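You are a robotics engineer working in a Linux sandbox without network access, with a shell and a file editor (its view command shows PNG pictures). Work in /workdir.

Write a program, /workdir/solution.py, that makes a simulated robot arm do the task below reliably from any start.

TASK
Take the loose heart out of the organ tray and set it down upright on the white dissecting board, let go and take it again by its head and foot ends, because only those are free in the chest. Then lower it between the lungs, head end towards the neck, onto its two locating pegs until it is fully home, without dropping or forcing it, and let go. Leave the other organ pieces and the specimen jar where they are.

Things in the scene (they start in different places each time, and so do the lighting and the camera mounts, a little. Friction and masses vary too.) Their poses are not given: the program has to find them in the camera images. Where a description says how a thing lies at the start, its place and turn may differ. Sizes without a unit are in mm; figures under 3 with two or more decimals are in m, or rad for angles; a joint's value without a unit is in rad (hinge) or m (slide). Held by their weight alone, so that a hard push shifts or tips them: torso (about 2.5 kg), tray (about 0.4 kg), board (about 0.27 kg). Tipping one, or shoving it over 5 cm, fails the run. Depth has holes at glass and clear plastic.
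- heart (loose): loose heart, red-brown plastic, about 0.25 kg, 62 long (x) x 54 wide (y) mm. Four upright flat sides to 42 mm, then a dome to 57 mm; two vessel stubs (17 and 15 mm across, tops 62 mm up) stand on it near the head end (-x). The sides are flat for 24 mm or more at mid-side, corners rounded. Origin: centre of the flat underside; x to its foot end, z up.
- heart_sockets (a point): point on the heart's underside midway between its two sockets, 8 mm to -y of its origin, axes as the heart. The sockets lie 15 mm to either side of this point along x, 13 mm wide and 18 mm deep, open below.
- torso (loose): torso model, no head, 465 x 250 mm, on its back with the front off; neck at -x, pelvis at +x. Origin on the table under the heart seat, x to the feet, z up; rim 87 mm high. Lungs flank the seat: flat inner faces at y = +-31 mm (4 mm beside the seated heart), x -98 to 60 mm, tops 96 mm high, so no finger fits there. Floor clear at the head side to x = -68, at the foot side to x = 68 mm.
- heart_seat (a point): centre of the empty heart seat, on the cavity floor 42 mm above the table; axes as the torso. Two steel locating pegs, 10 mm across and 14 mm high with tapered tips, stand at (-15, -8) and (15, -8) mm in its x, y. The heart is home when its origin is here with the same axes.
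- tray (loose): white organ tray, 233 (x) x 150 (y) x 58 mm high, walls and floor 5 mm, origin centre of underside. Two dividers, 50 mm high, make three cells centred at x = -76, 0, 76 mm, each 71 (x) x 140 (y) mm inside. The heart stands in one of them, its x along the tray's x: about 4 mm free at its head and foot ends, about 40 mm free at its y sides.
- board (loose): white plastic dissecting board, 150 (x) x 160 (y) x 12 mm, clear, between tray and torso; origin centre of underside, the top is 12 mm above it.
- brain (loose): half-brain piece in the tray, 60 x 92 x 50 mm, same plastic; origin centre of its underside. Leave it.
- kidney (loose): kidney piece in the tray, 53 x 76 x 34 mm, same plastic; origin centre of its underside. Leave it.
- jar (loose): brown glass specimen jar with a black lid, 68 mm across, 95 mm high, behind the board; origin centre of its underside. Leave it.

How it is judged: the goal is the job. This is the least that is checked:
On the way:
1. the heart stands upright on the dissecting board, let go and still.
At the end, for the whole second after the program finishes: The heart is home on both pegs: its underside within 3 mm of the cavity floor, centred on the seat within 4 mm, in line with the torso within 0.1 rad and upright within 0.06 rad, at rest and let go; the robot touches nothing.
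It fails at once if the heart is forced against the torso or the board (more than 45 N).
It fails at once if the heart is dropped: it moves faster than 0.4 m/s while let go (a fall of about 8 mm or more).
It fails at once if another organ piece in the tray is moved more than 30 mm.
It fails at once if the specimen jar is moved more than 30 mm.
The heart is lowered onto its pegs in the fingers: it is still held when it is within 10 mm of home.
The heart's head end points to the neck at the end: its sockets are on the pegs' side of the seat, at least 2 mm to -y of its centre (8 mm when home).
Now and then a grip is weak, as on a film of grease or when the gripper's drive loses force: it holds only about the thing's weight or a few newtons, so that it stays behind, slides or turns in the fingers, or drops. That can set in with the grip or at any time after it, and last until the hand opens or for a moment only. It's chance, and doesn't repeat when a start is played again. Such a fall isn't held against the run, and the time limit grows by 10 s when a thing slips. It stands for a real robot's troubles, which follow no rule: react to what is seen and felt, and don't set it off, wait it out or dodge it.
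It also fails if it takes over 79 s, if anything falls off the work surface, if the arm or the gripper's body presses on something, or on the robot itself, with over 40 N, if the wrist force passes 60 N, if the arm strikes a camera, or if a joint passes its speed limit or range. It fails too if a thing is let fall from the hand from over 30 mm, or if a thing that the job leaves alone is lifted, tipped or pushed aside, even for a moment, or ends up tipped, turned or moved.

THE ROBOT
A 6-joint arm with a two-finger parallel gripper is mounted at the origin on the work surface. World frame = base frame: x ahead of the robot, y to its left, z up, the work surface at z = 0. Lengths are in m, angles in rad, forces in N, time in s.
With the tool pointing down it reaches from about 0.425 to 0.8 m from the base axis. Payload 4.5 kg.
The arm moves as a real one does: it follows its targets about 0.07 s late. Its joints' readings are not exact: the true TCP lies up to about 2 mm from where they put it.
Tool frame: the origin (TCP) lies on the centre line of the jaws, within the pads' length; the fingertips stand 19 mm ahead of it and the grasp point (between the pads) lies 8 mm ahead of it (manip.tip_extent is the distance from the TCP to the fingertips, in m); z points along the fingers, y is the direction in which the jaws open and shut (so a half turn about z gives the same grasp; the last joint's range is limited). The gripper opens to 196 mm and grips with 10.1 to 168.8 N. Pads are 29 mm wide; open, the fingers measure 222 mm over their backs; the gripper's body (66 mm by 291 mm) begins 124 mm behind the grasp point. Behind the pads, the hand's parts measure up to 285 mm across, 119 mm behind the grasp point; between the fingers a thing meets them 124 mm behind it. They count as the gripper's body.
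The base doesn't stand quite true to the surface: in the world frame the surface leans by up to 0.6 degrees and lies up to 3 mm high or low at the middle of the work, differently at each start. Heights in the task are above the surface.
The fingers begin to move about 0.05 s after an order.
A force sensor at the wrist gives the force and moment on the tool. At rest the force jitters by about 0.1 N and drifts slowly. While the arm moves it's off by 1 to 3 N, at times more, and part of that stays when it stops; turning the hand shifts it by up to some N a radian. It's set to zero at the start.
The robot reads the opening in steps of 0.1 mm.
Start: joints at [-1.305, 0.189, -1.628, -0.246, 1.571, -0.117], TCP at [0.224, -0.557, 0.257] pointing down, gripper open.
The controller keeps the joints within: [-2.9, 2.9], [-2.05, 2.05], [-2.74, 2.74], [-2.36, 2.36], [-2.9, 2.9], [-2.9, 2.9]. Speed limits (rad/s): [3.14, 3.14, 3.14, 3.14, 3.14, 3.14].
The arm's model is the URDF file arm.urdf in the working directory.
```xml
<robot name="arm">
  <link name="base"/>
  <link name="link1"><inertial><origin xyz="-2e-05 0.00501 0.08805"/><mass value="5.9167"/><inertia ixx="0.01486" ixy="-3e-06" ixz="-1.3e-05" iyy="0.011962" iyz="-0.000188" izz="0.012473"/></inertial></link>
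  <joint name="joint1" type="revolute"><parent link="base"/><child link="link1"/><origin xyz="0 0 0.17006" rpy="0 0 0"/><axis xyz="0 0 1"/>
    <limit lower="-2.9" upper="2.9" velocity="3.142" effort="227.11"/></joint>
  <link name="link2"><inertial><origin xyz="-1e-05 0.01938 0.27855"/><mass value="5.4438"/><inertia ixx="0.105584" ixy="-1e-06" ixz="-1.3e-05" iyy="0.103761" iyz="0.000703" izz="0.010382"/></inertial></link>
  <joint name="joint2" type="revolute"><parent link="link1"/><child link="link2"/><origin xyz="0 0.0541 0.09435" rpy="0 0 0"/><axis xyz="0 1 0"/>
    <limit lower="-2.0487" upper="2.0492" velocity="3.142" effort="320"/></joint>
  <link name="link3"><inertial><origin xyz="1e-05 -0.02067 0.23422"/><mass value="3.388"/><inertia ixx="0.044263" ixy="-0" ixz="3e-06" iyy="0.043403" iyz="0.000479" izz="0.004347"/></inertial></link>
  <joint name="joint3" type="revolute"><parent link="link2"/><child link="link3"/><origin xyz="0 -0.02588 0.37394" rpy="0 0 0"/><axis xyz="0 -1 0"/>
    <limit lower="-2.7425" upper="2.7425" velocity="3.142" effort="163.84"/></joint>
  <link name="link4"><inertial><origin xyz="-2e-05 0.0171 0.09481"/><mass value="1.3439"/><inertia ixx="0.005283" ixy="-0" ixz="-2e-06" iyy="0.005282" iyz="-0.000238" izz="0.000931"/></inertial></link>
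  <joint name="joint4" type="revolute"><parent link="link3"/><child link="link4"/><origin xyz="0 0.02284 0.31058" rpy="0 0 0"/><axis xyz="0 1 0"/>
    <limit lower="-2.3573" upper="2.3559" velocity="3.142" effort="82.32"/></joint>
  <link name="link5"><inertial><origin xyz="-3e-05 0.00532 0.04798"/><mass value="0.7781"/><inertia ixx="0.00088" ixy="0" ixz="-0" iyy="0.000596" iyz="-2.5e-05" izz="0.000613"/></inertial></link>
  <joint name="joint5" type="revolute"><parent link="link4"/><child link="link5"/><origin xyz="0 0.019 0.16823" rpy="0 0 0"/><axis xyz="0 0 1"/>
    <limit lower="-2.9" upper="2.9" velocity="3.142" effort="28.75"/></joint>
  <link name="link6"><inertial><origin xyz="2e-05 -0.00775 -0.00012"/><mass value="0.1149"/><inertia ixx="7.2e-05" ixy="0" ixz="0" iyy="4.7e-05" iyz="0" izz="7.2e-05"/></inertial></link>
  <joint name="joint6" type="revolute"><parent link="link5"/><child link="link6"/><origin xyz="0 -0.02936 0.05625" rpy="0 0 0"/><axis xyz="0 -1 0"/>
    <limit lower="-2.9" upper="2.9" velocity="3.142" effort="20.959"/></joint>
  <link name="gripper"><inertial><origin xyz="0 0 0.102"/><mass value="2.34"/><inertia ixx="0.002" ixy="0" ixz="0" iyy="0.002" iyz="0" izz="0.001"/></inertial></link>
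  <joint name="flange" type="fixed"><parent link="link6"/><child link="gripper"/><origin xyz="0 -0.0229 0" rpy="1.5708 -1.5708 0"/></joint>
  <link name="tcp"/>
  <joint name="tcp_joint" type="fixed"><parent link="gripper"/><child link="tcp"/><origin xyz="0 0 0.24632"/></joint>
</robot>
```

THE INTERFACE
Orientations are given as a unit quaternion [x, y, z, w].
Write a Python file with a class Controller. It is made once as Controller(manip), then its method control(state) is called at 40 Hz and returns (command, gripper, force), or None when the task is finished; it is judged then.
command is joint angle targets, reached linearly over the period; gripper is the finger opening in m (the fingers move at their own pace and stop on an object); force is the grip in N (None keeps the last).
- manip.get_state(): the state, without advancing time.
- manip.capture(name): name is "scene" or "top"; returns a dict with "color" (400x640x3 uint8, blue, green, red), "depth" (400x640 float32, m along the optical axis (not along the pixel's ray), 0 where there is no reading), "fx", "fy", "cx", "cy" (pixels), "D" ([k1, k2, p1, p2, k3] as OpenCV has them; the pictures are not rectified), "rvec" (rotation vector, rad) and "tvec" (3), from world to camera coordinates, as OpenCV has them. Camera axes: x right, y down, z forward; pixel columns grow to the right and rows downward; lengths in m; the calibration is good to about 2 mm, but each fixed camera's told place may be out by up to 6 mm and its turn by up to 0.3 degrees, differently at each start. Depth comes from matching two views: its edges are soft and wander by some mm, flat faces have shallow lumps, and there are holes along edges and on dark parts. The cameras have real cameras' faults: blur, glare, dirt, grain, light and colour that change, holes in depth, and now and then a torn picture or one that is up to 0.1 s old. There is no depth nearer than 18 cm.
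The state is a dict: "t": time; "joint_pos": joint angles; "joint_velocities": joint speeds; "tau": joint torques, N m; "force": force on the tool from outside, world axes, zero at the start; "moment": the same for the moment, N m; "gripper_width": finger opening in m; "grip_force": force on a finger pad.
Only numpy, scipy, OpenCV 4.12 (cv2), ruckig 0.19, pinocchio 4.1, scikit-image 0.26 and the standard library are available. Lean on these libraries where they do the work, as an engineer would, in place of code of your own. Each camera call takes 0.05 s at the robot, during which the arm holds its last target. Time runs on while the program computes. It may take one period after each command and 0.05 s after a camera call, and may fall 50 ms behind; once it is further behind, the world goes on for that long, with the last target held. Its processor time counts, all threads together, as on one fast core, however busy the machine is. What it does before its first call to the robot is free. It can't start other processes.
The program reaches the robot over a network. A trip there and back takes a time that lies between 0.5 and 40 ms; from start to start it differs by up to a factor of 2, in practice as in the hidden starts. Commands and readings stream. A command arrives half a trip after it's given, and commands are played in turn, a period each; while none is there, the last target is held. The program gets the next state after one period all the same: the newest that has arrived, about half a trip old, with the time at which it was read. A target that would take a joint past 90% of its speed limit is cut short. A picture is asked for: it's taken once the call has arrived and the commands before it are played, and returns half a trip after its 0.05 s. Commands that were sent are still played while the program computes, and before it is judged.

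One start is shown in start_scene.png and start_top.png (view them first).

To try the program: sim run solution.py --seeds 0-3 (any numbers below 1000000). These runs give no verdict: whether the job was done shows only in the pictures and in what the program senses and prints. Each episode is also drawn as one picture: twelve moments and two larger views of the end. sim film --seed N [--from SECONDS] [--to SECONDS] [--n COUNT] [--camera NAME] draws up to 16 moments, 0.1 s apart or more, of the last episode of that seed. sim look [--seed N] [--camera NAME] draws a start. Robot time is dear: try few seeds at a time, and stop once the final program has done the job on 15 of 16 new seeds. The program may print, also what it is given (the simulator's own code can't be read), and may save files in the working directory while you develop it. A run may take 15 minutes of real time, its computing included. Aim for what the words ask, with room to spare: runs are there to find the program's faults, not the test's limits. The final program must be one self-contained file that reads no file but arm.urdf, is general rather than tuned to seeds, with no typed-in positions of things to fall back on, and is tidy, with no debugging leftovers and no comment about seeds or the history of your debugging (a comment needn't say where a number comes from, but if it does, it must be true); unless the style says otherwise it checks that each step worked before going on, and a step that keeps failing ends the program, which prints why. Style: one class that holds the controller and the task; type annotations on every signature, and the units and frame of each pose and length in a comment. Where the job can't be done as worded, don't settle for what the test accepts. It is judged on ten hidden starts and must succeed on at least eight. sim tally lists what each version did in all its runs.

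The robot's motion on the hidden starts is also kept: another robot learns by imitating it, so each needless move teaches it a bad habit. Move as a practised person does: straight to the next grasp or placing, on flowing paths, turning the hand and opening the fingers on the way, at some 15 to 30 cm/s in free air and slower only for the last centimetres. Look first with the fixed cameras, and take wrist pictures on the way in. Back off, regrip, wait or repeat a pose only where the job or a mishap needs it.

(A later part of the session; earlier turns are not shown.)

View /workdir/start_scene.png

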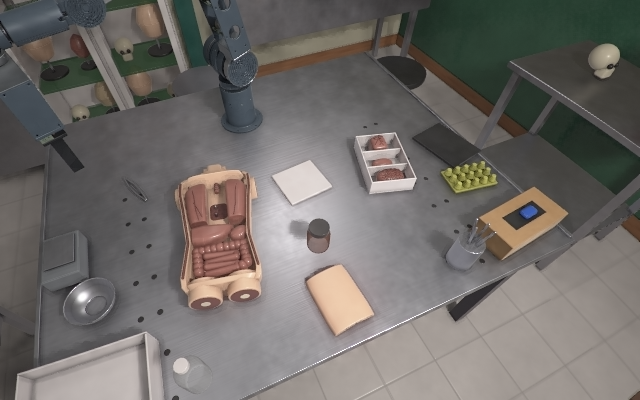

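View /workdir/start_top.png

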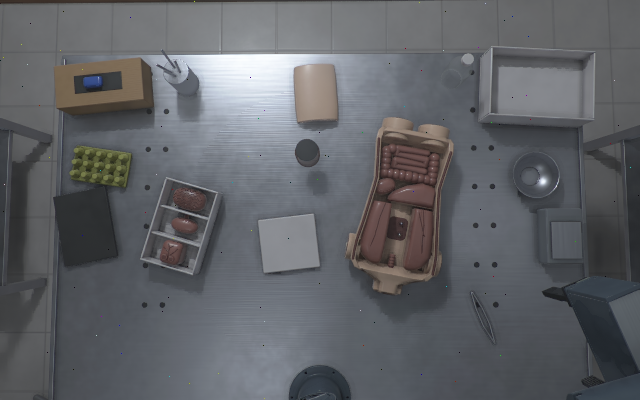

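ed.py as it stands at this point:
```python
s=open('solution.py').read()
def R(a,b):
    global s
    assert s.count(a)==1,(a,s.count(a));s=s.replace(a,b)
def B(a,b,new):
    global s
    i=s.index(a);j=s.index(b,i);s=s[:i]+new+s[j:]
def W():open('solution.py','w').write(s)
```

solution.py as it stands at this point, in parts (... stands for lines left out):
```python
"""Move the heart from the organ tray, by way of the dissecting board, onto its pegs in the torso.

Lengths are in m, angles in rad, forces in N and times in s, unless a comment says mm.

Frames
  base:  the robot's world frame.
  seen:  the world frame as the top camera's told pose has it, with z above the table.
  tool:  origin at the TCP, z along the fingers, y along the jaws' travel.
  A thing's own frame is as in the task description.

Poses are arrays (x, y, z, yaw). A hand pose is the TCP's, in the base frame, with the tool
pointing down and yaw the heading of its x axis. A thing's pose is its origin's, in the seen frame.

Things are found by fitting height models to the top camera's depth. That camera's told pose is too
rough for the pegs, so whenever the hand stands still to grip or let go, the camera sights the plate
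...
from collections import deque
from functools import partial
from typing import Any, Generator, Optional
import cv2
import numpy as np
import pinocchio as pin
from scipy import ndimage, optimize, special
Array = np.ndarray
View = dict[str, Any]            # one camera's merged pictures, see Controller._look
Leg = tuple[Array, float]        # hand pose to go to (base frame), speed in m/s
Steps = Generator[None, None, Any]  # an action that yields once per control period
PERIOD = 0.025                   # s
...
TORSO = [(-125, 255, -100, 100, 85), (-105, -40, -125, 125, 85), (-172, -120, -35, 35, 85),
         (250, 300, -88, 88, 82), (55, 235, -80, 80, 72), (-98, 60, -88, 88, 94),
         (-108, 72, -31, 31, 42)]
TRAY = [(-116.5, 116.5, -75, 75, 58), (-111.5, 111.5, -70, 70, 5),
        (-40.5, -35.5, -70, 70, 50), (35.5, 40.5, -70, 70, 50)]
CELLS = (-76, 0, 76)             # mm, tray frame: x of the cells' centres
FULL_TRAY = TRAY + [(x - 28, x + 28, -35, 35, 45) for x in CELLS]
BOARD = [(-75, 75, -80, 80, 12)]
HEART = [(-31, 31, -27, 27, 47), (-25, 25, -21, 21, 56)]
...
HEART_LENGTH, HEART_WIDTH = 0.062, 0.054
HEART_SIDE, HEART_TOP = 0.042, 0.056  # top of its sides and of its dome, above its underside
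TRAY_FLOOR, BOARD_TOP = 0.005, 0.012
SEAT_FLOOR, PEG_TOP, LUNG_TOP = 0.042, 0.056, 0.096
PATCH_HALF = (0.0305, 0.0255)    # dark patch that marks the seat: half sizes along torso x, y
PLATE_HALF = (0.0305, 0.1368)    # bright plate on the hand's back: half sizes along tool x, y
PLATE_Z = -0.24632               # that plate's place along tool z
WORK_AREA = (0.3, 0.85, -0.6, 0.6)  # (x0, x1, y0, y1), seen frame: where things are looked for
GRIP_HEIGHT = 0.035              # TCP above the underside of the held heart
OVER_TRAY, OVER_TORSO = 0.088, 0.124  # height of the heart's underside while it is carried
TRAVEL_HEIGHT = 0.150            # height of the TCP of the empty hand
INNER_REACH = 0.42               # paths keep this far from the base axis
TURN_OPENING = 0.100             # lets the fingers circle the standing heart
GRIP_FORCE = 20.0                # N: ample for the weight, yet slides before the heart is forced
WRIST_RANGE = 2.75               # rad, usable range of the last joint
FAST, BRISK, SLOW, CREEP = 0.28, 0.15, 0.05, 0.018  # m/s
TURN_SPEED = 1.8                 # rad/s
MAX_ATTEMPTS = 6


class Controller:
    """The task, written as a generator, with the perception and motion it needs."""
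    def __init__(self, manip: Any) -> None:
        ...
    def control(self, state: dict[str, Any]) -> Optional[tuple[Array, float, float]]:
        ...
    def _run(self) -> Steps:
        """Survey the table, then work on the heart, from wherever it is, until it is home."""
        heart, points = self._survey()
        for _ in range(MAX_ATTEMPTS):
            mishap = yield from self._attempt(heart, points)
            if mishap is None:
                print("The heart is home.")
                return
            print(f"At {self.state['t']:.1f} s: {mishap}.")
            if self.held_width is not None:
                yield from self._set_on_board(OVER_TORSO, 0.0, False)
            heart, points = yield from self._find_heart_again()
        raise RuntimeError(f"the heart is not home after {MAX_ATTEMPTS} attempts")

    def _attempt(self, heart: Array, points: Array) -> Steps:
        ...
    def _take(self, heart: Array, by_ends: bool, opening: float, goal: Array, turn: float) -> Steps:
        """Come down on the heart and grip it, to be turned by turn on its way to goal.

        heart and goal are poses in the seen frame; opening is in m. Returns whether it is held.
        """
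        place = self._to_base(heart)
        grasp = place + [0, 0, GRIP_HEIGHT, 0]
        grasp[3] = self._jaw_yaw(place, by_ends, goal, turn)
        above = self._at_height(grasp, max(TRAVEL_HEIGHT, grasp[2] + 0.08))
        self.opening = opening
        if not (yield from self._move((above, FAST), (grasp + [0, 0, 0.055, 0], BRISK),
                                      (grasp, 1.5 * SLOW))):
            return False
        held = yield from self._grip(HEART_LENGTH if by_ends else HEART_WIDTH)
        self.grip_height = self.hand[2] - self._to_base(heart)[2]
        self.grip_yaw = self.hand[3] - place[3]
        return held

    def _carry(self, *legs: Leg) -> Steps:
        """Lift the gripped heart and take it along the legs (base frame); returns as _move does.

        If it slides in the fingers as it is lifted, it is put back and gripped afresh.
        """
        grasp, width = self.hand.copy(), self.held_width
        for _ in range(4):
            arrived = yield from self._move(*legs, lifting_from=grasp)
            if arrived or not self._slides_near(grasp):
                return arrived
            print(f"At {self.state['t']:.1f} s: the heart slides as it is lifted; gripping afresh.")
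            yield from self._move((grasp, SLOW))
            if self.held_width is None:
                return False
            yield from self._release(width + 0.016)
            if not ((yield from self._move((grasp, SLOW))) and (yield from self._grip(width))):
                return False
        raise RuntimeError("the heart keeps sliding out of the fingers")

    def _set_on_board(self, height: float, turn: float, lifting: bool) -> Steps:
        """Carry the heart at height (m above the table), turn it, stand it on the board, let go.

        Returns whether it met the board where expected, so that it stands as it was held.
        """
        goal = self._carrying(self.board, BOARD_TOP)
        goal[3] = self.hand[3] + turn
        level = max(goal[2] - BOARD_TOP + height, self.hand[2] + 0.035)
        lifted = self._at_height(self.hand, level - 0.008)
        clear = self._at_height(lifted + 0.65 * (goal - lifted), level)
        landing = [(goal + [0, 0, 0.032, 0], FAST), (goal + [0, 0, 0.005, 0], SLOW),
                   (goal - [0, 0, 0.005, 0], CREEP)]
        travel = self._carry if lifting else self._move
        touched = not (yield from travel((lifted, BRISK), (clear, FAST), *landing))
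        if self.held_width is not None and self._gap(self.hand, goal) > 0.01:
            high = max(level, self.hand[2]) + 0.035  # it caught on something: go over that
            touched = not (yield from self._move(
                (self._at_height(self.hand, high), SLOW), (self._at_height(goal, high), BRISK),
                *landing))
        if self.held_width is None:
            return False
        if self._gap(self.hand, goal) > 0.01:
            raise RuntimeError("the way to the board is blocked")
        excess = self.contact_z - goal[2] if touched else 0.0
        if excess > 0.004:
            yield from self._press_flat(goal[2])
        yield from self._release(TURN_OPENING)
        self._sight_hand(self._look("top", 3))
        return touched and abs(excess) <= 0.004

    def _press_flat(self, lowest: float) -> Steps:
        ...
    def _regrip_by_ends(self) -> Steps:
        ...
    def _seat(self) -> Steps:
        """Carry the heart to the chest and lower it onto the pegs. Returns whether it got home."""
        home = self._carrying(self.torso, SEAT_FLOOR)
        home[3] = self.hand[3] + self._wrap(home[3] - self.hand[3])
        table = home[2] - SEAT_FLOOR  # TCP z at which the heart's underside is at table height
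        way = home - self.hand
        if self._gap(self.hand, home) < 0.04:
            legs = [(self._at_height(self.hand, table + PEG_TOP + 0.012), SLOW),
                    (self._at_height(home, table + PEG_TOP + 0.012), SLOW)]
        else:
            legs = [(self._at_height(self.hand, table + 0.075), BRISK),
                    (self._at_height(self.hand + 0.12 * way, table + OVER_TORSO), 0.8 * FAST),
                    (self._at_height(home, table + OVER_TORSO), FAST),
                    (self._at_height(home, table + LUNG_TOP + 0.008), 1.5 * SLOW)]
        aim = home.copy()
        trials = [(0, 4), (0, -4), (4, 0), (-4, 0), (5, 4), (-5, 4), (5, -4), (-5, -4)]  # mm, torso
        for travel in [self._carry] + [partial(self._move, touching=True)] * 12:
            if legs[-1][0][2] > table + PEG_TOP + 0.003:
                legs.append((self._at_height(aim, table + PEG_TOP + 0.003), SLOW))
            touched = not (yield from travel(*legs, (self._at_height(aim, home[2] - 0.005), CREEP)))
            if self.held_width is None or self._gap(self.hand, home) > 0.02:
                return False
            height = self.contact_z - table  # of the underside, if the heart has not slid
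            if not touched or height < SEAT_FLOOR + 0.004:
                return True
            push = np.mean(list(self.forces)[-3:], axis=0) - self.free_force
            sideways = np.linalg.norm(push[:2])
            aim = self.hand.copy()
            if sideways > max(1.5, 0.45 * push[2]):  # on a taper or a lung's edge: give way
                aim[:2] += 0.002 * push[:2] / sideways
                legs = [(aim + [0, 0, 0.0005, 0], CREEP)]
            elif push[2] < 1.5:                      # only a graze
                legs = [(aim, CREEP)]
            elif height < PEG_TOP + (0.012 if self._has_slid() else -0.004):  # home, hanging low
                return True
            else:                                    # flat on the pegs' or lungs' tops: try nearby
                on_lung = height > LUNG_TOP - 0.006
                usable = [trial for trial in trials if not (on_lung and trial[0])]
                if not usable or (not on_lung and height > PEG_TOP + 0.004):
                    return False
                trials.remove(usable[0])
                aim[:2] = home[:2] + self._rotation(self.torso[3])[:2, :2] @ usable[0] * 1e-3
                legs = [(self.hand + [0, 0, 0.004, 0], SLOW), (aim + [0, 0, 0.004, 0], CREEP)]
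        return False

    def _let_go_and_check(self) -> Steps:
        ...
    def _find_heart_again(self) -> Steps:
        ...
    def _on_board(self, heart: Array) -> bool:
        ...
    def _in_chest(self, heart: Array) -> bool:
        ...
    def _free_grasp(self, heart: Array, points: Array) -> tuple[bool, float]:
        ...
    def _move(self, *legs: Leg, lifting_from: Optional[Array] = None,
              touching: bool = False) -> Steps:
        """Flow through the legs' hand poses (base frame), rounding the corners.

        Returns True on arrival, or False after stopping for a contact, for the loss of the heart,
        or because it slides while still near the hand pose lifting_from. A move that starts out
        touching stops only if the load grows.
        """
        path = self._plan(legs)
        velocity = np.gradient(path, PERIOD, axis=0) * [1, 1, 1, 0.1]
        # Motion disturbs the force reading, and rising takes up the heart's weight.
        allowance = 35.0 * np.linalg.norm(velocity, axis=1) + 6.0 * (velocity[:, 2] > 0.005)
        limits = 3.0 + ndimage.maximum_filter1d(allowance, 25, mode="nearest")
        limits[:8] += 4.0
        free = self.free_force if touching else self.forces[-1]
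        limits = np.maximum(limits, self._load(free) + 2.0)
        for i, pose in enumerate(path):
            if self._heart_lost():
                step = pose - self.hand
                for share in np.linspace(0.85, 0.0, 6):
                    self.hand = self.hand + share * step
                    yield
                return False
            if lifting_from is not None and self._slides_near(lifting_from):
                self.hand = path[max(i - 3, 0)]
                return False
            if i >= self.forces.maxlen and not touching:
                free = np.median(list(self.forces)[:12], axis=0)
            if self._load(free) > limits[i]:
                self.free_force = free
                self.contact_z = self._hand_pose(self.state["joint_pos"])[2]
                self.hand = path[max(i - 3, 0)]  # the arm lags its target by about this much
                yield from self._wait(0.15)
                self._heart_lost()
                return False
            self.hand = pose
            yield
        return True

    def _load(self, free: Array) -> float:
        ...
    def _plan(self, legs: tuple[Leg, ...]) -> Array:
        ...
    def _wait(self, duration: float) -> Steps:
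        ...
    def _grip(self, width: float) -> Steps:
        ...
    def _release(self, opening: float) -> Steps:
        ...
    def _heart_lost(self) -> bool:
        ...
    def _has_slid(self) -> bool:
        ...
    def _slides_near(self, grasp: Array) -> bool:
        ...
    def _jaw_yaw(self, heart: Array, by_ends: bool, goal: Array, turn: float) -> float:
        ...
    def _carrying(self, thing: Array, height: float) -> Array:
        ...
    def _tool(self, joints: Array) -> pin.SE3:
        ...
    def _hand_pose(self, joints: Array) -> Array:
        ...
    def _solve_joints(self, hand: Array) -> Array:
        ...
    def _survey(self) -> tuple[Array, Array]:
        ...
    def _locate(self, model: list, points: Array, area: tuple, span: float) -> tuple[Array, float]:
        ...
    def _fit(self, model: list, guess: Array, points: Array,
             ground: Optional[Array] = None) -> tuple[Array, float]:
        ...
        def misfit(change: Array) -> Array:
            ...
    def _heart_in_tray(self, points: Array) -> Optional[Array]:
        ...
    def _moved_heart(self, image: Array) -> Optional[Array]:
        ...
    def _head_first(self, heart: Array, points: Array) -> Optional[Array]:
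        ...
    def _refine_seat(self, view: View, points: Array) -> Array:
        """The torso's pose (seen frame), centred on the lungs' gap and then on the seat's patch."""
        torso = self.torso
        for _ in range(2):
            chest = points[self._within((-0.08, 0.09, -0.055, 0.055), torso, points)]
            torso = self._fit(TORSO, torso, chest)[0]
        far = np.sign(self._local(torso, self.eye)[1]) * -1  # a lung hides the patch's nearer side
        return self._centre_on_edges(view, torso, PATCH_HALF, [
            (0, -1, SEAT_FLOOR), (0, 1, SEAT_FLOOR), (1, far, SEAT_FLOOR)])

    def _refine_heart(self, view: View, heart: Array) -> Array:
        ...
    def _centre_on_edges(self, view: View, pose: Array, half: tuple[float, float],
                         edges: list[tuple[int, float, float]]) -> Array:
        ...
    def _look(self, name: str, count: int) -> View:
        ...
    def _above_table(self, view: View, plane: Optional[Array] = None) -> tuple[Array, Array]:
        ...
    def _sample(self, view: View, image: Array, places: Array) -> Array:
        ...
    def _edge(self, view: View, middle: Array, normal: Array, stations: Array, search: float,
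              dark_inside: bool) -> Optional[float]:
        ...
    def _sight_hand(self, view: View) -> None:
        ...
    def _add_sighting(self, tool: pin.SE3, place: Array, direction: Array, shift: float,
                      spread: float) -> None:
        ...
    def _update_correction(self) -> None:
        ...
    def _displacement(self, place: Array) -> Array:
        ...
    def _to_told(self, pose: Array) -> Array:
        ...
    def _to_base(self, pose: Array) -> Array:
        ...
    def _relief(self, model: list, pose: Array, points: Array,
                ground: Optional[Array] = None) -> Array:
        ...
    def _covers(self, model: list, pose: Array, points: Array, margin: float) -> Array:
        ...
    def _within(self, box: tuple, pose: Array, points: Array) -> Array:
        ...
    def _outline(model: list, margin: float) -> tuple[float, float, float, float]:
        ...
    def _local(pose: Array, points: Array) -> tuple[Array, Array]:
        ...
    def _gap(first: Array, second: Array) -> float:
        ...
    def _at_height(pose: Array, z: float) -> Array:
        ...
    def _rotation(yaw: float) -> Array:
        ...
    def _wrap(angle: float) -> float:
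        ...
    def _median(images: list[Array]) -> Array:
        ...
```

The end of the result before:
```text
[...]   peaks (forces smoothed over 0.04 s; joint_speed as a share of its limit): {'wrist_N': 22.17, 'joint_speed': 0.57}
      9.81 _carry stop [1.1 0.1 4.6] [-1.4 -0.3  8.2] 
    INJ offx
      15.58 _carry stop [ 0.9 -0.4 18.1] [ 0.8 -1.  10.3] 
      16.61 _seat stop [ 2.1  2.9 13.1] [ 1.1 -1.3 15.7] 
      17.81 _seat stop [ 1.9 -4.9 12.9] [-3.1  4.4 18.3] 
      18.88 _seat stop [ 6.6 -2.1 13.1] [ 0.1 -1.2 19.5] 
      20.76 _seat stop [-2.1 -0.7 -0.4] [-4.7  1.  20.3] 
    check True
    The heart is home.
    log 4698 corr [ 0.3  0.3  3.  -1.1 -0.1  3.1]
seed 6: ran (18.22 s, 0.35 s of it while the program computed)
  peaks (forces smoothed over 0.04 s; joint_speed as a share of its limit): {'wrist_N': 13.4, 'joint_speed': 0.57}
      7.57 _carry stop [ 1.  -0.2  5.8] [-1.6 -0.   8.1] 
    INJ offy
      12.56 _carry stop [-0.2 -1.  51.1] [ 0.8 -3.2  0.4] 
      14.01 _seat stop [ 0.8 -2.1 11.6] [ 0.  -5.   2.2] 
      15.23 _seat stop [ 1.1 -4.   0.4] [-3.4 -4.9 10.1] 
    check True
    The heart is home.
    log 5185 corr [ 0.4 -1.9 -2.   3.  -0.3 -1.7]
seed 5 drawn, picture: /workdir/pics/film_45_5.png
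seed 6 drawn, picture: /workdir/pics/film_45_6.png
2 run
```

```bash
cd /workdir; python - <<'E'
from ed import *
R("""        limits = np.maximum(limits, self._load(free) + 2.0)
""","""        least = self._load(free)
""")
R("""            if self._load(free) > limits[i]:
""","""            least = min(least, self._load(free))
            if self._load(free) > max(limits[i], least + 2.0):
""")
R("6.0 * (velocity[:, 2] > 0.005)","9.0 * (velocity[:, 2] > 0.02)")
R("FAST, BRISK, SLOW, CREEP = 0.28, 0.15, 0.05, 0.018  # m/s","FAST, BRISK, GENTLE, SLOW, CREEP = 0.28, 0.15, 0.075, 0.04, 0.018  # m/s")
s2=__import__('ed');s2.s=s2.s.replace("1.5 * SLOW","GENTLE").replace("2 * SLOW","GENTLE")
R("goal + [0, 0, 0.032, 0]","goal + [0, 0, 0.036, 0]")
R("""        for _ in range(4):
            arrived""","""        for _ in range(MAX_ATTEMPTS):
            arrived""")
R("""  base:  the robot's world frame.
  seen:  the world frame as the top camera's told pose has it, with z above the table.
""","""  base:  the robot's world frame.
  told world:  the same frame as a camera's told pose has it, which is some mm out.
  seen:  the top camera's told world frame, with z counted from the table.
""")
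R("""        far = np.sign(self._local(torso, self.eye)[1]) * -1  #""","""        far = -np.sign(self._local(torso, self.eye)[1])  #""")
R("""        Returns whether it met the board where expected, so that it stands as it was held.
""","""        lifting tells that it has only just been gripped. Returns whether it met the board where
        expected, so that it stands as it was held.
""")
W()
E
sed -n 1,400p solution.py; awk 'length>102' solution.py
```

```text
"""Move the heart from the organ tray, by way of the dissecting board, onto its pegs in the torso.

Lengths are in m, angles in rad, forces in N and times in s, unless a comment says mm.

Frames
  base:  the robot's world frame.
  told world:  the same frame as a camera's told pose has it, which is some mm out.
  seen:  the top camera's told world frame, with z counted from the table.
  tool:  origin at the TCP, z along the fingers, y along the jaws' travel.
  A thing's own frame is as in the task description.

Poses are arrays (x, y, z, yaw). A hand pose is the TCP's, in the base frame, with the tool
pointing down and yaw the heading of its x axis. A thing's pose is its origin's, in the seen frame.

Things are found by fitting height models to the top camera's depth. That camera's told pose is too
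rough for the pegs, so whenever the hand stands still to grip or let go, the camera sights the plate
on the hand's back, and the sightings refine the map from the seen frame to the base frame. The grip
by the sides and the grip by the ends together centre the heart in the hand; the wrist force guides
the last millimetres.
"""
from collections import deque
from functools import partial
from typing import Any, Generator, Optional

import cv2
import numpy as np
import pinocchio as pin
from scipy import ndimage, optimize, special

Array = np.ndarray
View = dict[str, Any]            # one camera's merged pictures, see Controller._look
Leg = tuple[Array, float]        # hand pose to go to (base frame), speed in m/s
Steps = Generator[None, None, Any]  # an action that yields once per control period

PERIOD = 0.025                   # s

# Height models: boxes (x0, x1, y0, y1, top), in mm in the thing's frame; later ones overwrite.
TORSO = [(-125, 255, -100, 100, 85), (-105, -40, -125, 125, 85), (-172, -120, -35, 35, 85),
         (250, 300, -88, 88, 82), (55, 235, -80, 80, 72), (-98, 60, -88, 88, 94),
         (-108, 72, -31, 31, 42)]
TRAY = [(-116.5, 116.5, -75, 75, 58), (-111.5, 111.5, -70, 70, 5),
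        (-40.5, -35.5, -70, 70, 50), (35.5, 40.5, -70, 70, 50)]
CELLS = (-76, 0, 76)             # mm, tray frame: x of the cells' centres
FULL_TRAY = TRAY + [(x - 28, x + 28, -35, 35, 45) for x in CELLS]
BOARD = [(-75, 75, -80, 80, 12)]
HEART = [(-31, 31, -27, 27, 47), (-25, 25, -21, 21, 56)]

# Sizes in m; heights are above the table unless noted.
HEART_LENGTH, HEART_WIDTH = 0.062, 0.054
HEART_SIDE, HEART_TOP = 0.042, 0.056  # top of its sides and of its dome, above its underside
TRAY_FLOOR, BOARD_TOP = 0.005, 0.012
SEAT_FLOOR, PEG_TOP, LUNG_TOP = 0.042, 0.056, 0.096
PATCH_HALF = (0.0305, 0.0255)    # dark patch that marks the seat: half sizes along torso x, y
PLATE_HALF = (0.0305, 0.1368)    # bright plate on the hand's back: half sizes along tool x, y
PLATE_Z = -0.24632               # that plate's place along tool z
WORK_AREA = (0.3, 0.85, -0.6, 0.6)  # (x0, x1, y0, y1), seen frame: where things are looked for

GRIP_HEIGHT = 0.035              # TCP above the underside of the held heart
OVER_TRAY, OVER_TORSO = 0.088, 0.124  # height of the heart's underside while it is carried
TRAVEL_HEIGHT = 0.150            # height of the TCP of the empty hand
INNER_REACH = 0.42               # paths keep this far from the base axis
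TURN_OPENING = 0.100             # lets the fingers circle the standing heart
GRIP_FORCE = 20.0                # N: ample for the weight, yet slides before the heart is forced
WRIST_RANGE = 2.75               # rad, usable range of the last joint
FAST, BRISK, GENTLE, SLOW, CREEP = 0.28, 0.15, 0.075, 0.04, 0.018  # m/s
TURN_SPEED = 1.8                 # rad/s
MAX_ATTEMPTS = 6


class Controller:
    """The task, written as a generator, with the perception and motion it needs."""

    def __init__(self, manip: Any) -> None:
        self.manip = manip
        self.model = pin.buildModelFromUrdf("arm.urdf")
        self.data = self.model.createData()
        self.tcp_frame = self.model.getFrameId("tcp")
        self.task = self._run()
        self.state: dict[str, Any] = {}
        self.forces: deque[Array] = deque(maxlen=20)  # recent wrist forces, base axes
        self.free_force = np.zeros(3)      # wrist force just before the last contact, base axes
        self.contact_z = 0.0               # TCP z at the last contact, base frame
        self.joints = np.zeros(6)          # joint targets
        self.hand = np.zeros(4)            # target hand pose, base frame
        self.opening = 0.0                 # target finger opening, m
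        self.held_width: Optional[float] = None  # opening on the heart while it is held, m
        self.grip_height = GRIP_HEIGHT     # TCP above the held heart's underside, m
        self.grip_yaw = 0.0                # hand yaw minus the held heart's yaw
        self.rays: dict[str, Array] = {}   # per camera: pixel rays at unit depth, camera frame
        self.table = np.zeros(3)           # table plane z = a x + b y + c, told world frame
        self.eye = np.zeros(3)             # top camera's place, told world frame
        self.sightings: list[Array] = []   # weighted equations: 8 factors and a value each
        self.correction = np.zeros(6)      # told world to base: shift, rotation vector about eye
        self.torso = self.tray = self.board = np.zeros(4)  # poses, seen frame
        self.backdrop = np.zeros((0, 0))   # per top pixel: height seen without the heart, m
        self.staged = False                # the heart has stood on the board

    def control(self, state: dict[str, Any]) -> Optional[tuple[Array, float, float]]:
        """Advance the task by one period."""
        if not self.state:
            self.joints = np.array(state["joint_pos"], float)
            self.hand = self._hand_pose(self.joints)
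            self.opening = state["gripper_width"]
        self.state = state
        self.forces.append(np.array(state["force"], float))
        try:
            next(self.task)
        except StopIteration:
            return None
        except RuntimeError as reason:
            print(f"Giving up: {reason}.")
            return None
        self.joints = self._solve_joints(self.hand)
        return self.joints, self.opening, GRIP_FORCE

    # ------------------------------------------------------------------ the task

    def _run(self) -> Steps:
        """Survey the table, then work on the heart, from wherever it is, until it is home."""
        heart, points = self._survey()
        for _ in range(MAX_ATTEMPTS):
            mishap = yield from self._attempt(heart, points)
            if mishap is None:
                print("The heart is home.")
                return
            print(f"At {self.state['t']:.1f} s: {mishap}.")
            if self.held_width is not None:
                yield from self._set_on_board(OVER_TORSO, 0.0, False)
            heart, points = yield from self._find_heart_again()
        raise RuntimeError(f"the heart is not home after {MAX_ATTEMPTS} attempts")

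    def _attempt(self, heart: Array, points: Array) -> Steps:
        """Take the heart (pose, amid points; seen frame) home. Returns None or what went wrong."""
        self.staged = self.staged or self._on_board(heart)
        if self._on_board(heart) or (self.staged and self._in_chest(heart)):
            turn = self._wrap(self.torso[3] - heart[3])
            if not (yield from self._take(heart, True, HEART_LENGTH + 0.024, self.torso, turn)):
                return "the grip by the ends failed"
        else:
            by_ends, opening = self._free_grasp(heart, points)
            turn = float(np.clip(self._wrap(self.torso[3] - heart[3]), -np.pi / 2, np.pi / 2))
            if not (yield from self._take(heart, by_ends, opening, self.board, turn)):
                return "the grip failed"
            height = OVER_TORSO if self._covers(TORSO, self.torso, heart, 0.04) else OVER_TRAY
            if not (yield from self._set_on_board(height, turn, True)):
                return "the heart slipped or was stopped on its way to the board"
            self.staged = True
            if by_ends:
                return "the heart is on the board, but not centred between its sides"
            if not (yield from self._regrip_by_ends()):
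                return "the grip by the ends failed"
        if not (yield from self._seat()):
            return "the heart slipped or would not go onto its pegs"
        if not (yield from self._let_go_and_check()):
            return "the heart is not seen on its seat"
        return None

    def _take(self, heart: Array, by_ends: bool, opening: float, goal: Array, turn: float) -> Steps:
        """Come down on the heart and grip it, to be turned by turn on its way to goal.

        heart and goal are poses in the seen frame; opening is in m. Returns whether it is held.
        """
        place = self._to_base(heart)
        grasp = place + [0, 0, GRIP_HEIGHT, 0]
        grasp[3] = self._jaw_yaw(place, by_ends, goal, turn)
        above = self._at_height(grasp, max(TRAVEL_HEIGHT, grasp[2] + 0.08))
        self.opening = opening
        if not (yield from self._move((above, FAST), (grasp + [0, 0, 0.055, 0], BRISK),
                                      (grasp, GENTLE))):
            return False
        held = yield from self._grip(HEART_LENGTH if by_ends else HEART_WIDTH)
        self.grip_height = self.hand[2] - self._to_base(heart)[2]
        self.grip_yaw = self.hand[3] - place[3]
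        return held

    def _carry(self, *legs: Leg) -> Steps:
        """Lift the gripped heart and take it along the legs (base frame); returns as _move does.

        If it slides in the fingers as it is lifted, it is put back and gripped afresh.
        """
        grasp, width = self.hand.copy(), self.held_width
        for _ in range(MAX_ATTEMPTS):
            arrived = yield from self._move(*legs, lifting_from=grasp)
            if arrived or not self._slides_near(grasp):
                return arrived
            print(f"At {self.state['t']:.1f} s: the heart slides as it is lifted; gripping afresh.")
            yield from self._move((grasp, SLOW))
            if self.held_width is None:
                return False
            yield from self._release(width + 0.016)
            if not ((yield from self._move((grasp, SLOW))) and (yield from self._grip(width))):
                return False
        raise RuntimeError("the heart keeps sliding out of the fingers")

    def _set_on_board(self, height: float, turn: float, lifting: bool) -> Steps:
        """Carry the heart at height (m above the table), turn it, stand it on the board, let go.

        lifting tells that it has only just been gripped. Returns whether it met the board where
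        expected, so that it stands as it was held.
        """
        goal = self._carrying(self.board, BOARD_TOP)
        goal[3] = self.hand[3] + turn
        level = max(goal[2] - BOARD_TOP + height, self.hand[2] + 0.035)
        lifted = self._at_height(self.hand, level - 0.008)
        clear = self._at_height(lifted + 0.65 * (goal - lifted), level)
        landing = [(goal + [0, 0, 0.036, 0], FAST), (goal + [0, 0, 0.005, 0], SLOW),
                   (goal - [0, 0, 0.005, 0], CREEP)]
        travel = self._carry if lifting else self._move
        touched = not (yield from travel((lifted, BRISK), (clear, FAST), *landing))
        if self.held_width is not None and self._gap(self.hand, goal) > 0.01:
            high = max(level, self.hand[2]) + 0.035  # it caught on something: go over that
            touched = not (yield from self._move(
                (self._at_height(self.hand, high), SLOW), (self._at_height(goal, high), BRISK),
                *landing))
        if self.held_width is None:
            return False
        if self._gap(self.hand, goal) > 0.01:
            raise RuntimeError("the way to the board is blocked")
        excess = self.contact_z - goal[2] if touched else 0.0
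        if excess > 0.004:
            yield from self._press_flat(goal[2])
        yield from self._release(TURN_OPENING)
        self._sight_hand(self._look("top", 3))
        return touched and abs(excess) <= 0.004

    def _press_flat(self, lowest: float) -> Steps:
        """Press on lightly, down to lowest (TCP z, base frame), to right a heart that has turned."""
        while self.hand[2] > lowest and self.forces[-1][2] - self.free_force[2] < 14.0:
            self.hand = self.hand - [0, 0, CREEP * PERIOD, 0]
            yield

    def _regrip_by_ends(self) -> Steps:
        """Turn the open fingers a quarter round the standing heart and grip. Returns if it is held."""
        heart = self.hand - [0, 0, 0, self.grip_yaw]  # base frame
        heart[2] = self._to_base(self.board + [0, 0, BOARD_TOP, 0])[2]
        grasp = heart + [0, 0, GRIP_HEIGHT, 0]
        grasp[3] = self._jaw_yaw(heart, True, self.torso, self._wrap(self.torso[3] - heart[3]))
        if not (yield from self._move((grasp, SLOW))):
            return False
        self.grip_height = GRIP_HEIGHT
        self.grip_yaw = grasp[3] - heart[3]
        return (yield from self._grip(HEART_LENGTH))

    def _seat(self) -> Steps:
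        """Carry the heart to the chest and lower it onto the pegs. Returns whether it got home."""
        home = self._carrying(self.torso, SEAT_FLOOR)
        home[3] = self.hand[3] + self._wrap(home[3] - self.hand[3])
        table = home[2] - SEAT_FLOOR  # TCP z at which the heart's underside is at table height
        way = home - self.hand
        if self._gap(self.hand, home) < 0.04:
            legs = [(self._at_height(self.hand, table + PEG_TOP + 0.012), SLOW),
                    (self._at_height(home, table + PEG_TOP + 0.012), SLOW)]
        else:
            legs = [(self._at_height(self.hand, table + 0.075), BRISK),
                    (self._at_height(self.hand + 0.12 * way, table + OVER_TORSO), 0.8 * FAST),
                    (self._at_height(home, table + OVER_TORSO), FAST),
                    (self._at_height(home, table + LUNG_TOP + 0.008), GENTLE)]
        aim = home.copy()
        trials = [(0, 4), (0, -4), (4, 0), (-4, 0), (5, 4), (-5, 4), (5, -4), (-5, -4)]  # mm, torso
        for travel in [self._carry] + [partial(self._move, touching=True)] * 12:
            if legs[-1][0][2] > table + PEG_TOP + 0.003:
                legs.append((self._at_height(aim, table + PEG_TOP + 0.003), SLOW))
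            touched = not (yield from travel(*legs, (self._at_height(aim, home[2] - 0.005), CREEP)))
            if self.held_width is None or self._gap(self.hand, home) > 0.02:
                return False
            height = self.contact_z - table  # of the underside, if the heart has not slid
            if not touched or height < SEAT_FLOOR + 0.004:
                return True
            push = np.mean(list(self.forces)[-3:], axis=0) - self.free_force
            sideways = np.linalg.norm(push[:2])
            aim = self.hand.copy()
            if sideways > max(1.5, 0.45 * push[2]):  # on a taper or a lung's edge: give way
                aim[:2] += 0.002 * push[:2] / sideways
                legs = [(aim + [0, 0, 0.0005, 0], CREEP)]
            elif push[2] < 1.5:                      # only a graze
                legs = [(aim, CREEP)]
            elif height < PEG_TOP + (0.012 if self._has_slid() else -0.004):  # home, hanging low
                return True
            else:                                    # flat on the pegs' or lungs' tops: try nearby
                on_lung = height > LUNG_TOP - 0.006
                usable = [trial for trial in trials if not (on_lung and trial[0])]
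                if not usable or (not on_lung and height > PEG_TOP + 0.004):
                    return False
                trials.remove(usable[0])
                aim[:2] = home[:2] + self._rotation(self.torso[3])[:2, :2] @ usable[0] * 1e-3
                legs = [(self.hand + [0, 0, 0.004, 0], SLOW), (aim + [0, 0, 0.004, 0], CREEP)]
        return False

    def _let_go_and_check(self) -> Steps:
        """Open, rise clear, and return whether the scene camera sees the heart at its home height."""
        yield from self._release(HEART_LENGTH + 0.020)
        yield from self._move((self.hand + [0, 0, 0.03, 0], GENTLE),
                              (self.hand + [0, 0, 0.15, 0], 0.8 * FAST))
        yield from self._wait(0.1)
        points = self._above_table(self._look("scene", 3))[0].reshape(-1, 3)
        crown = points[self._within((-0.02, 0.02, -0.015, 0.015), self.torso, points)
                       & (points[:, 2] < TRAVEL_HEIGHT), 2]
        return len(crown) > 20 and abs(np.median(crown) - SEAT_FLOOR - HEART_TOP) < 0.007

    def _find_heart_again(self) -> Steps:
        """Swing out of the top camera's way. Returns the heart's pose and the points, seen frame."""
        self.opening = max(self.opening, HEART_LENGTH + 0.020)
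        yield from self._wait(0.2)
        raised = self._at_height(self.hand, max(self.hand[2], TRAVEL_HEIGHT + 0.04))
        swing = -np.copysign(0.7, self.hand[1])
        for angle in (swing, -swing):
            aside = np.r_[self._rotation(angle) @ raised[:3], raised[3]]
            aside[3] = self._jaw_yaw(aside, False, aside, 0.0)
            for _ in range(3):
                if (yield from self._move((self._at_height(self.hand, raised[2]), BRISK),
                                          (aside, FAST))):
                    break
            else:
                raise RuntimeError("the hand cannot get clear")
            yield from self._wait(0.15)
            view = self._look("top", 5)
            points = self._above_table(view, self.table)[0]
            heart = self._moved_heart(points)
            if heart is not None:
                if self._on_board(heart):
                    heart = self._refine_heart(view, heart)
                return heart, points.reshape(-1, 3)
        raise RuntimeError("the heart is not to be seen standing upright anywhere")

    def _on_board(self, heart: Array) -> bool:
        """Whether the heart (pose, seen frame) stands well within the board's top."""
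        return self._covers(BOARD, self.board, heart, -0.025) and heart[2] < BOARD_TOP + 0.006

    def _in_chest(self, heart: Array) -> bool:
        """Whether the heart (pose, seen frame) stands between the lungs, head towards the neck."""
        return (bool(self._within((-0.012, 0.012, -0.008, 0.008), self.torso, heart))
                and abs(self._wrap(heart[3] - self.torso[3])) < 0.2 and heart[2] < PEG_TOP + 0.006)

    def _free_grasp(self, heart: Array, points: Array) -> tuple[bool, float]:
        """Choose (by the ends?, opening in m) with room for the fingers; inputs in the seen frame."""
        points = points[points[:, 2] < TRAVEL_HEIGHT]
        x, y = np.abs(self._local(heart, points))
        for by_ends, play in ((False, 0.030), (True, 0.024), (False, 0.014), (True, 0.014)):
            size, along, across = (HEART_LENGTH, x, y) if by_ends else (HEART_WIDTH, y, x)
            under = points[(along > size / 2 + 0.010) & (along < (size + play) / 2 + 0.014)
                           & (across < 0.017), 2]
            if np.count_nonzero(under > heart[2] + 0.022) <= 0.2 * len(under):
                return by_ends, size + play
        raise RuntimeError("there is no room for the fingers beside the heart")

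    # ------------------------------------------------------------------ motion

    def _move(self, *legs: Leg, lifting_from: Optional[Array] = None,
              touching: bool = False) -> Steps:
        """Flow through the legs' hand poses (base frame), rounding the corners.

        Returns True on arrival, or False after stopping for a contact, for the loss of the heart,
        or because it slides while still near the hand pose lifting_from. A move that starts out
        touching stops only if the load grows.
        """
        path = self._plan(legs)
        velocity = np.gradient(path, PERIOD, axis=0) * [1, 1, 1, 0.1]
        # Motion disturbs the force reading, and rising takes up the heart's weight.
        allowance = 35.0 * np.linalg.norm(velocity, axis=1) + 9.0 * (velocity[:, 2] > 0.02)
        limits = 3.0 + ndimage.maximum_filter1d(allowance, 25, mode="nearest")
        limits[:8] += 4.0
        free = self.free_force if touching else self.forces[-1]
        least = self._load(free)
        for i, pose in enumerate(path):
            if self._heart_lost():
                step = pose - self.hand
                for share in np.linspace(0.85, 0.0, 6):
                    self.hand = self.hand + share * step
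                    yield
                return False
            if lifting_from is not None and self._slides_near(lifting_from):
                self.hand = path[max(i - 3, 0)]
                return False
            if i >= self.forces.maxlen and not touching:
                free = np.median(list(self.forces)[:12], axis=0)
            least = min(least, self._load(free))
            if self._load(free) > max(limits[i], least + 2.0):
                self.free_force = free
                self.contact_z = self._hand_pose(self.state["joint_pos"])[2]
                self.hand = path[max(i - 3, 0)]  # the arm lags its target by about this much
                yield from self._wait(0.15)
                self._heart_lost()
                return False
            self.hand = pose
            yield
        return True

    def _load(self, free: Array) -> float:
        """The wrist force (N) beyond the reading free (base axes); sideways rubbing counts less."""
        return float(np.linalg.norm((self.forces[-1] - free) * [0.7, 0.7, 1.0]))

    def _plan(self, legs: tuple[Leg, ...]) -> Array:
        """Hand poses (base frame), one per period, along the legs, smoothed in time."""
        parts = [self.hand[None]]
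        for goal, speed in legs:
            start = parts[-1][-1]
            duration = max(np.linalg.norm((goal - start)[:3]) / speed,
                           abs(goal[3] - start[3]) / TURN_SPEED)
            line = np.linspace(start, goal, int(duration / PERIOD) + 2)
            radius = np.linalg.norm(line[:, :2], axis=1, keepdims=True)
        """Turn the open fingers a quarter round the standing heart and grip. Returns if it is held."""
        strip = strip[np.isfinite(strip).all(axis=1) & ~hidden[:, np.abs(offsets) < search].any(axis=1)]
```

```bash
cd /workdir; python - <<'E'
from ed import *
R("""        if self._on_board(heart) or (self.staged and self._in_chest(heart)):
            turn = self._wrap(self.torso[3] - heart[3])
""","""        turn = self._wrap(self.torso[3] - heart[3])
        if self.staged and abs(turn) < MAX_TURN and (self._on_board(heart) or self._in_chest(heart)):
""")
R("float(np.clip(self._wrap(self.torso[3] - heart[3]), -np.pi / 2, np.pi / 2))","float(np.clip(turn, -MAX_TURN, MAX_TURN))")
R("TURN_SPEED = 1.8 ","MAX_TURN = np.pi / 2             # rad: the wrist always has room to turn the held heart this far\nTURN_SPEED = 1.8 ")
R("< 14.0:","< 12.0:")
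R("Turn the open fingers a quarter round the standing heart and grip. Returns if it is held.","Circle the standing heart by a quarter turn and grip. Returns whether it is held.")
R("""        strip = strip[np.isfinite(strip).all(axis=1) & ~hidden[:, np.abs(offsets) < search].any(axis=1)]
""","""        hidden = hidden[:, np.abs(offsets) < search].any(axis=1)
        strip = strip[np.isfinite(strip).all(axis=1) & ~hidden]
""")
R("GRIP_FORCE = 20.0                # N: ample for the weight, yet slides before the heart is forced","GRIP_FORCE = 20.0                # N")
R('"""Carry the heart to the chest and lower it onto the pegs. Returns whether it got home."""','"""Carry the heart to the chest and lower it onto the pegs. Returns whether it got home.\n\n        home, aim and the legs are hand poses in the base frame.\n        """')
W()
E
sim run solution.py --seeds 100-107 | grep -v -e printed| cut -c1-200
```

```text
seed 100: ran (16.93 s, 0.13 s of it while the program computed)
  peaks (forces smoothed over 0.04 s; joint_speed as a share of its limit): {'wrist_N': 7.26, 'joint_speed': 0.57}
    The heart is home.
seed 101: ran (20.08 s, 0.36 s of it while the program computed)
  peaks (forces smoothed over 0.04 s; joint_speed as a share of its limit): {'wrist_N': 7.27, 'joint_speed': 0.57}
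    The heart is home.
seed 102: ran (17.92 s, 0.36 s of it while the program computed)
  peaks (forces smoothed over 0.04 s; joint_speed as a share of its limit): {'wrist_N': 10.59, 'joint_speed': 0.57}
    The heart is home.
seed 103: ran (18.77 s, 0.11 s of it while the program computed)
  peaks (forces smoothed over 0.04 s; joint_speed as a share of its limit): {'wrist_N': 7.01, 'joint_speed': 0.57}
    The heart is home.
seed 104: ran (17.62 s, 0.88 s of it while the program computed)
  peaks (forces smoothed over 0.04 s; joint_speed as a share of its limit): {'wrist_N': 10.63, 'joint_speed': 0.57}
    The heart is home.
seed 105: ran (17.07 s, 0.28 s of it while the program computed)
  peaks (forces smoothed over 0.04 s; joint_speed as a share of its limit): {'wrist_N': 10.15, 'joint_speed': 0.57}
    The heart is home.
seed 106: ran (19.64 s, 0.61 s of it while the program computed)
  peaks (forces smoothed over 0.04 s; joint_speed as a share of its limit): {'wrist_N': 7.27, 'joint_speed': 0.57}
    The heart is home.
seed 107: ran (17.05 s, 0.22 s of it while the program computed)
  peaks (forces smoothed over 0.04 s; joint_speed as a share of its limit): {'wrist_N': 9.61, 'joint_speed': 0.57}
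    The heart is home.
seed 100 drawn, picture: /workdir/pics/film_53_100.png
seed 101 drawn, picture: /workdir/pics/film_53_101.png
seed 102 drawn, picture: /workdir/pics/film_53_102.png
seed 103 drawn, picture: /workdir/pics/film_53_103.png
seed 104 drawn, picture: /workdir/pics/film_53_104.png
seed 105 drawn, picture: /workdir/pics/film_53_105.png
seed 106 drawn, picture: /workdir/pics/film_53_106.png
seed 107 drawn, picture: /workdir/pics/film_53_107.png
8 run
```

```bash
cd /workdir; sim run solution.py --seeds 108-115 | grep -v -e printed -e drawn| cut -c1-200; sim tally; python - <<'E'
import cv2,glob,numpy as np,os
ims=[]
for s in range(100,116):
    f=max(glob.glob('pics/*_%d.png'%s),key=os.path.getmtime);im=cv2.imread(f)
    a=np.hstack([im[780:1020,60:520],im[800:1040,740:1100]]);cv2.putText(a,str(s),(5,20),0,.7,(0,255,255),2);ims.append(a)
cv2.imwrite('a.png',np.vstack([np.hstack(ims[i:i+2]) for i in range(0,16,2)]))
E
```

View /workdir/a.png

```text
seed 108: ran (17.33 s, 0.36 s of it while the program computed)
  peaks (forces smoothed over 0.04 s; joint_speed as a share of its limit): {'wrist_N': 8.71, 'joint_speed': 0.57}
    The heart is home.
seed 109: ran (19.03 s, 0.19 s of it while the program computed)
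  peaks (forces smoothed over 0.04 s; joint_speed as a share of its limit): {'wrist_N': 10.08, 'joint_speed': 0.57}
    The heart is home.
seed 110: ran (19.04 s, 0.12 s of it while the program computed)
  peaks (forces smoothed over 0.04 s; joint_speed as a share of its limit): {'wrist_N': 8.11, 'joint_speed': 0.57}
    The heart is home.
seed 111: ran (17.62 s, 0.33 s of it while the program computed)
  peaks (forces smoothed over 0.04 s; joint_speed as a share of its limit): {'wrist_N': 11.92, 'joint_speed': 0.57}
    The heart is home.
seed 112: ran (16.92 s, 0.08 s of it while the program computed)
  peaks (forces smoothed over 0.04 s; joint_speed as a share of its limit): {'wrist_N': 10.02, 'joint_speed': 0.57}
    The heart is home.
seed 113: ran (20.93 s, 0.36 s of it while the program computed)
  peaks (forces smoothed over 0.04 s; joint_speed as a share of its limit): {'wrist_N': 15.76, 'joint_speed': 0.57}
    At 4.5 s: the heart slides as it is lifted; gripping afresh.
    At 11.9 s: the heart slides as it is lifted; gripping afresh.
    The heart is home.
seed 114: ran (18.99 s, 0.36 s of it while the program computed)
  peaks (forces smoothed over 0.04 s; joint_speed as a share of its limit): {'wrist_N': 10.52, 'joint_speed': 0.57}
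    The heart is home.
seed 115: ran (19.53 s, 0.42 s of it while the program computed)
  peaks (forces smoothed over 0.04 s; joint_speed as a share of its limit): {'wrist_N': 7.5, 'joint_speed': 0.57}
    The heart is home.
8 run
version 1, grab.py: 2 runs, on seeds 0-1; peak wrist force 0 N, highest fall 0 mm, largest shift of a thing to be left alone 0 mm
version 2, grab.py: 10 runs, on seeds 2-11; peak wrist force 0 N, highest fall 0 mm, largest shift of a thing to be left alone 0 mm
version 3, exp.py: 2 runs, on seeds 0-1; peak wrist force 10 N, highest fall 0 mm, largest shift of a thing to be left alone 0 mm
version 4, exp.py: 6 runs, on seeds 2-7; peak wrist force 61 N, highest fall 0 mm, largest shift of a thing to be left alone 0 mm
version 5, dev.py: 8 runs, on seeds 0-7; peak wrist force 12 N, highest fall 0 mm, largest shift of a thing to be left alone 0 mm
version 6, dev.py: 12 runs, on seeds 8-19; peak wrist force 12 N, highest fall 0 mm, largest shift of a thing to be left alone 0 mm
version 7, dev.py: 5 runs, on seeds 1-3,5-6; peak wrist force 34 N, highest fall 1 mm, largest shift of a thing to be left alone 0 mm
version 8, solution.py as it stands: 16 runs, on seeds 100-115; peak wrist force 16 N, highest fall 0 mm, largest shift of a thing to be left alone 0 mm
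```

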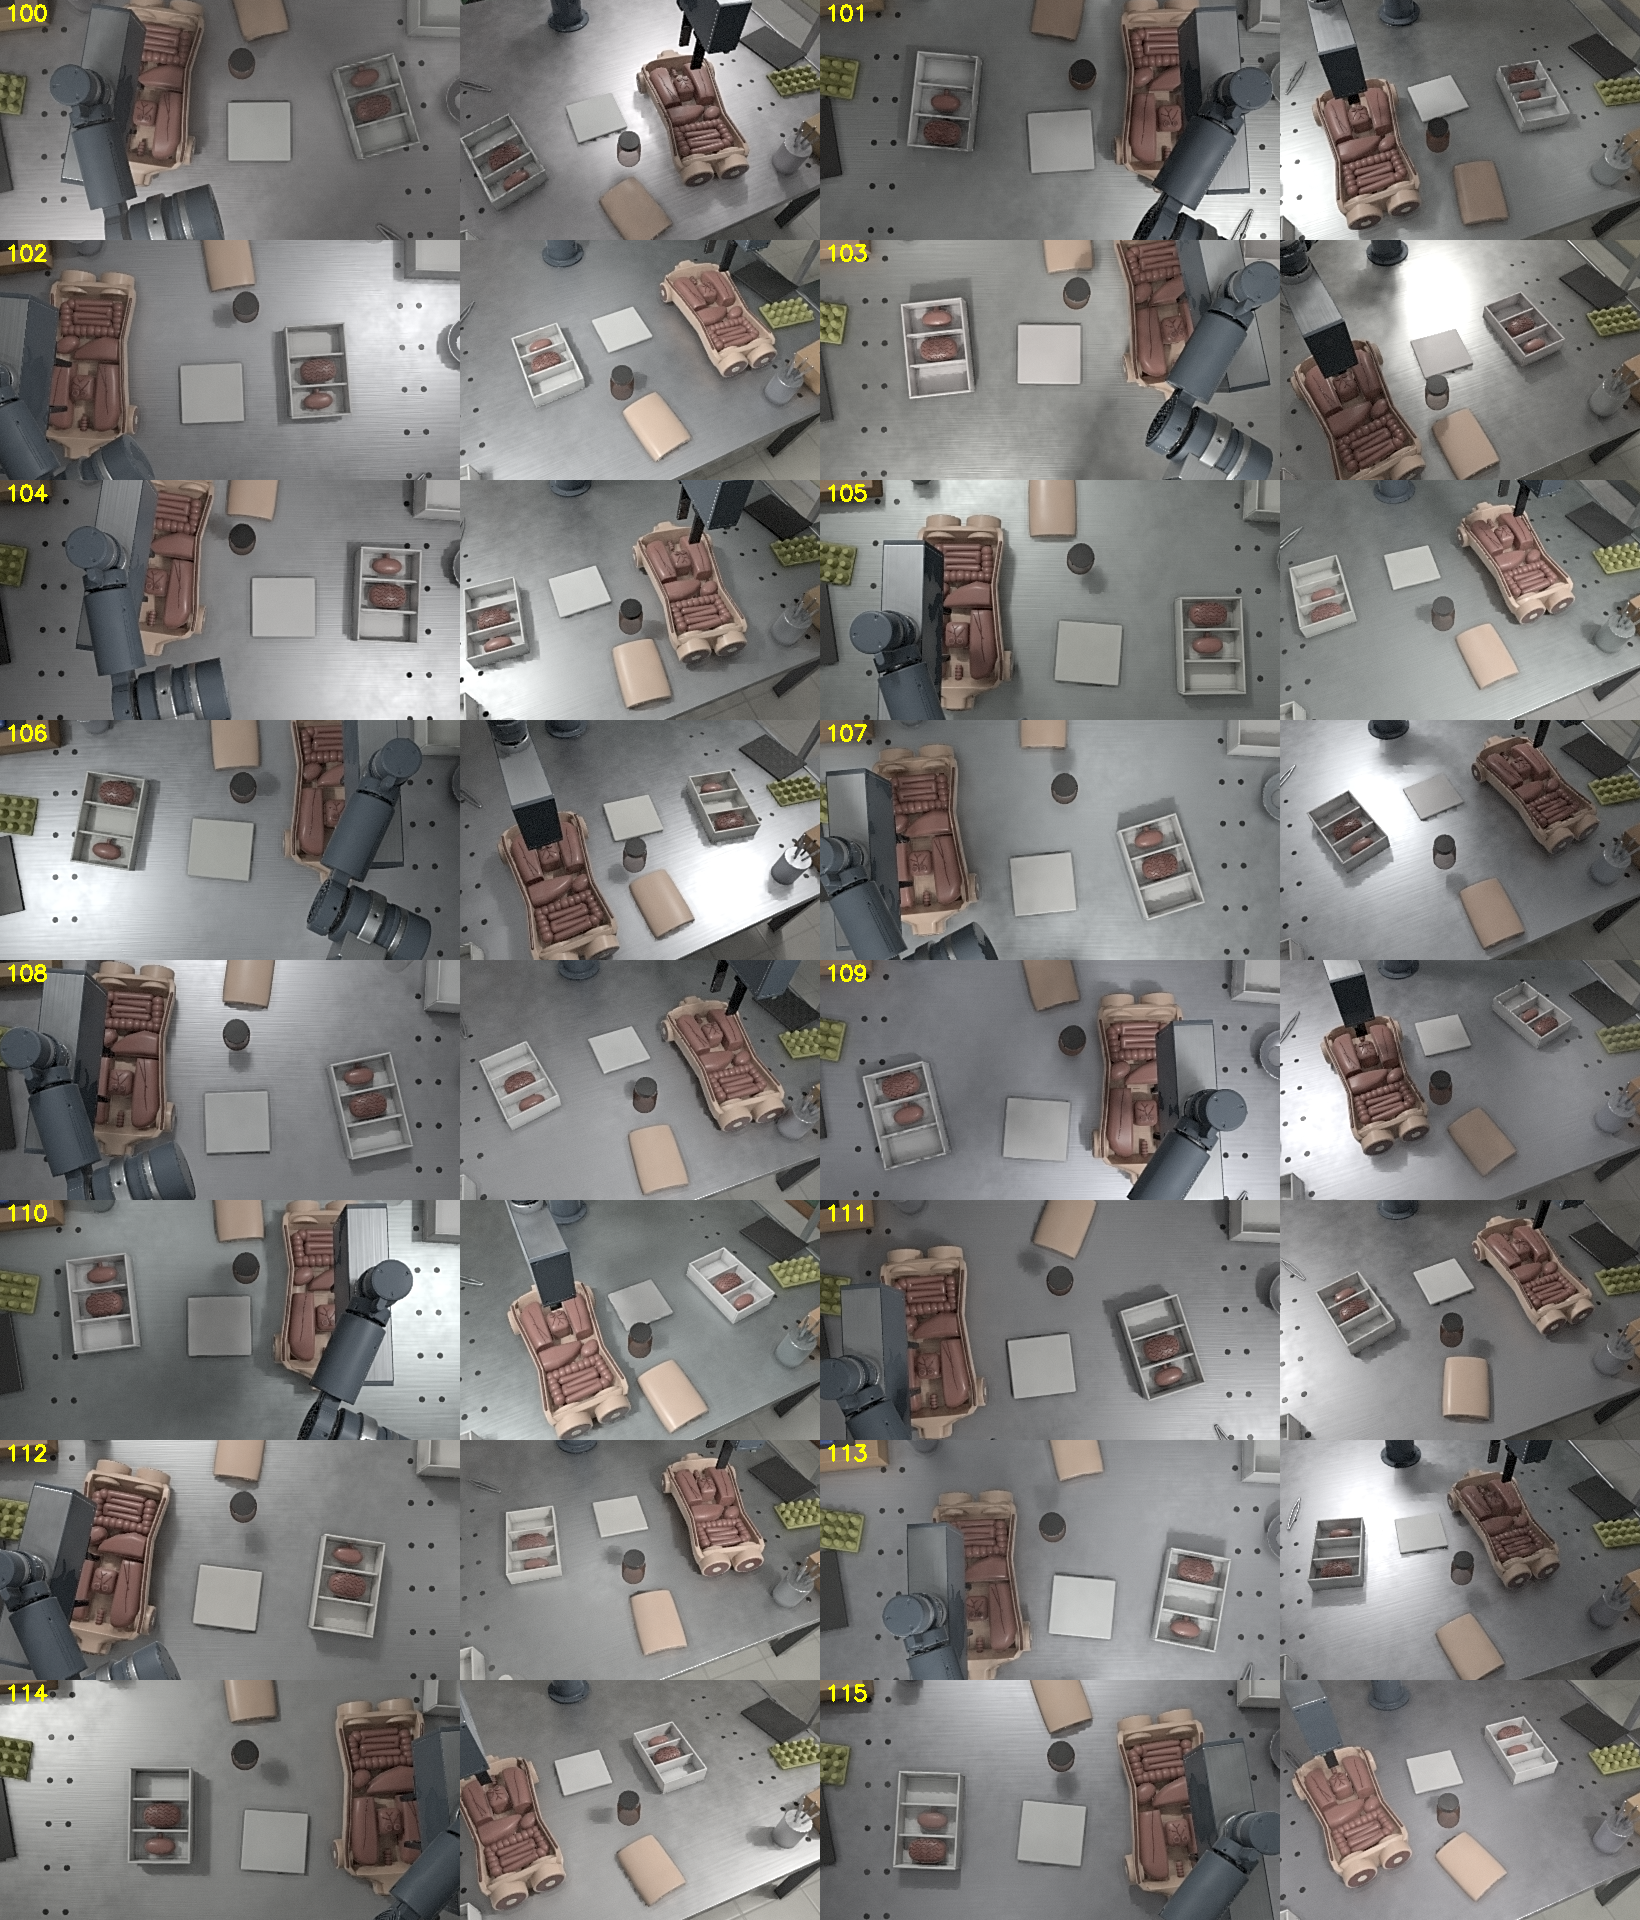

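```bash
cd /workdir; rm -rf data __pycache__ a.png b.png torso.npy v.py lib.py off.py core.py ed.py exp.py exp_body.py grab.py dev.py wrap.py inj.py; ls
```

```text
arm.urdf
pics
solution.py
start_scene.png
start_top.png
```

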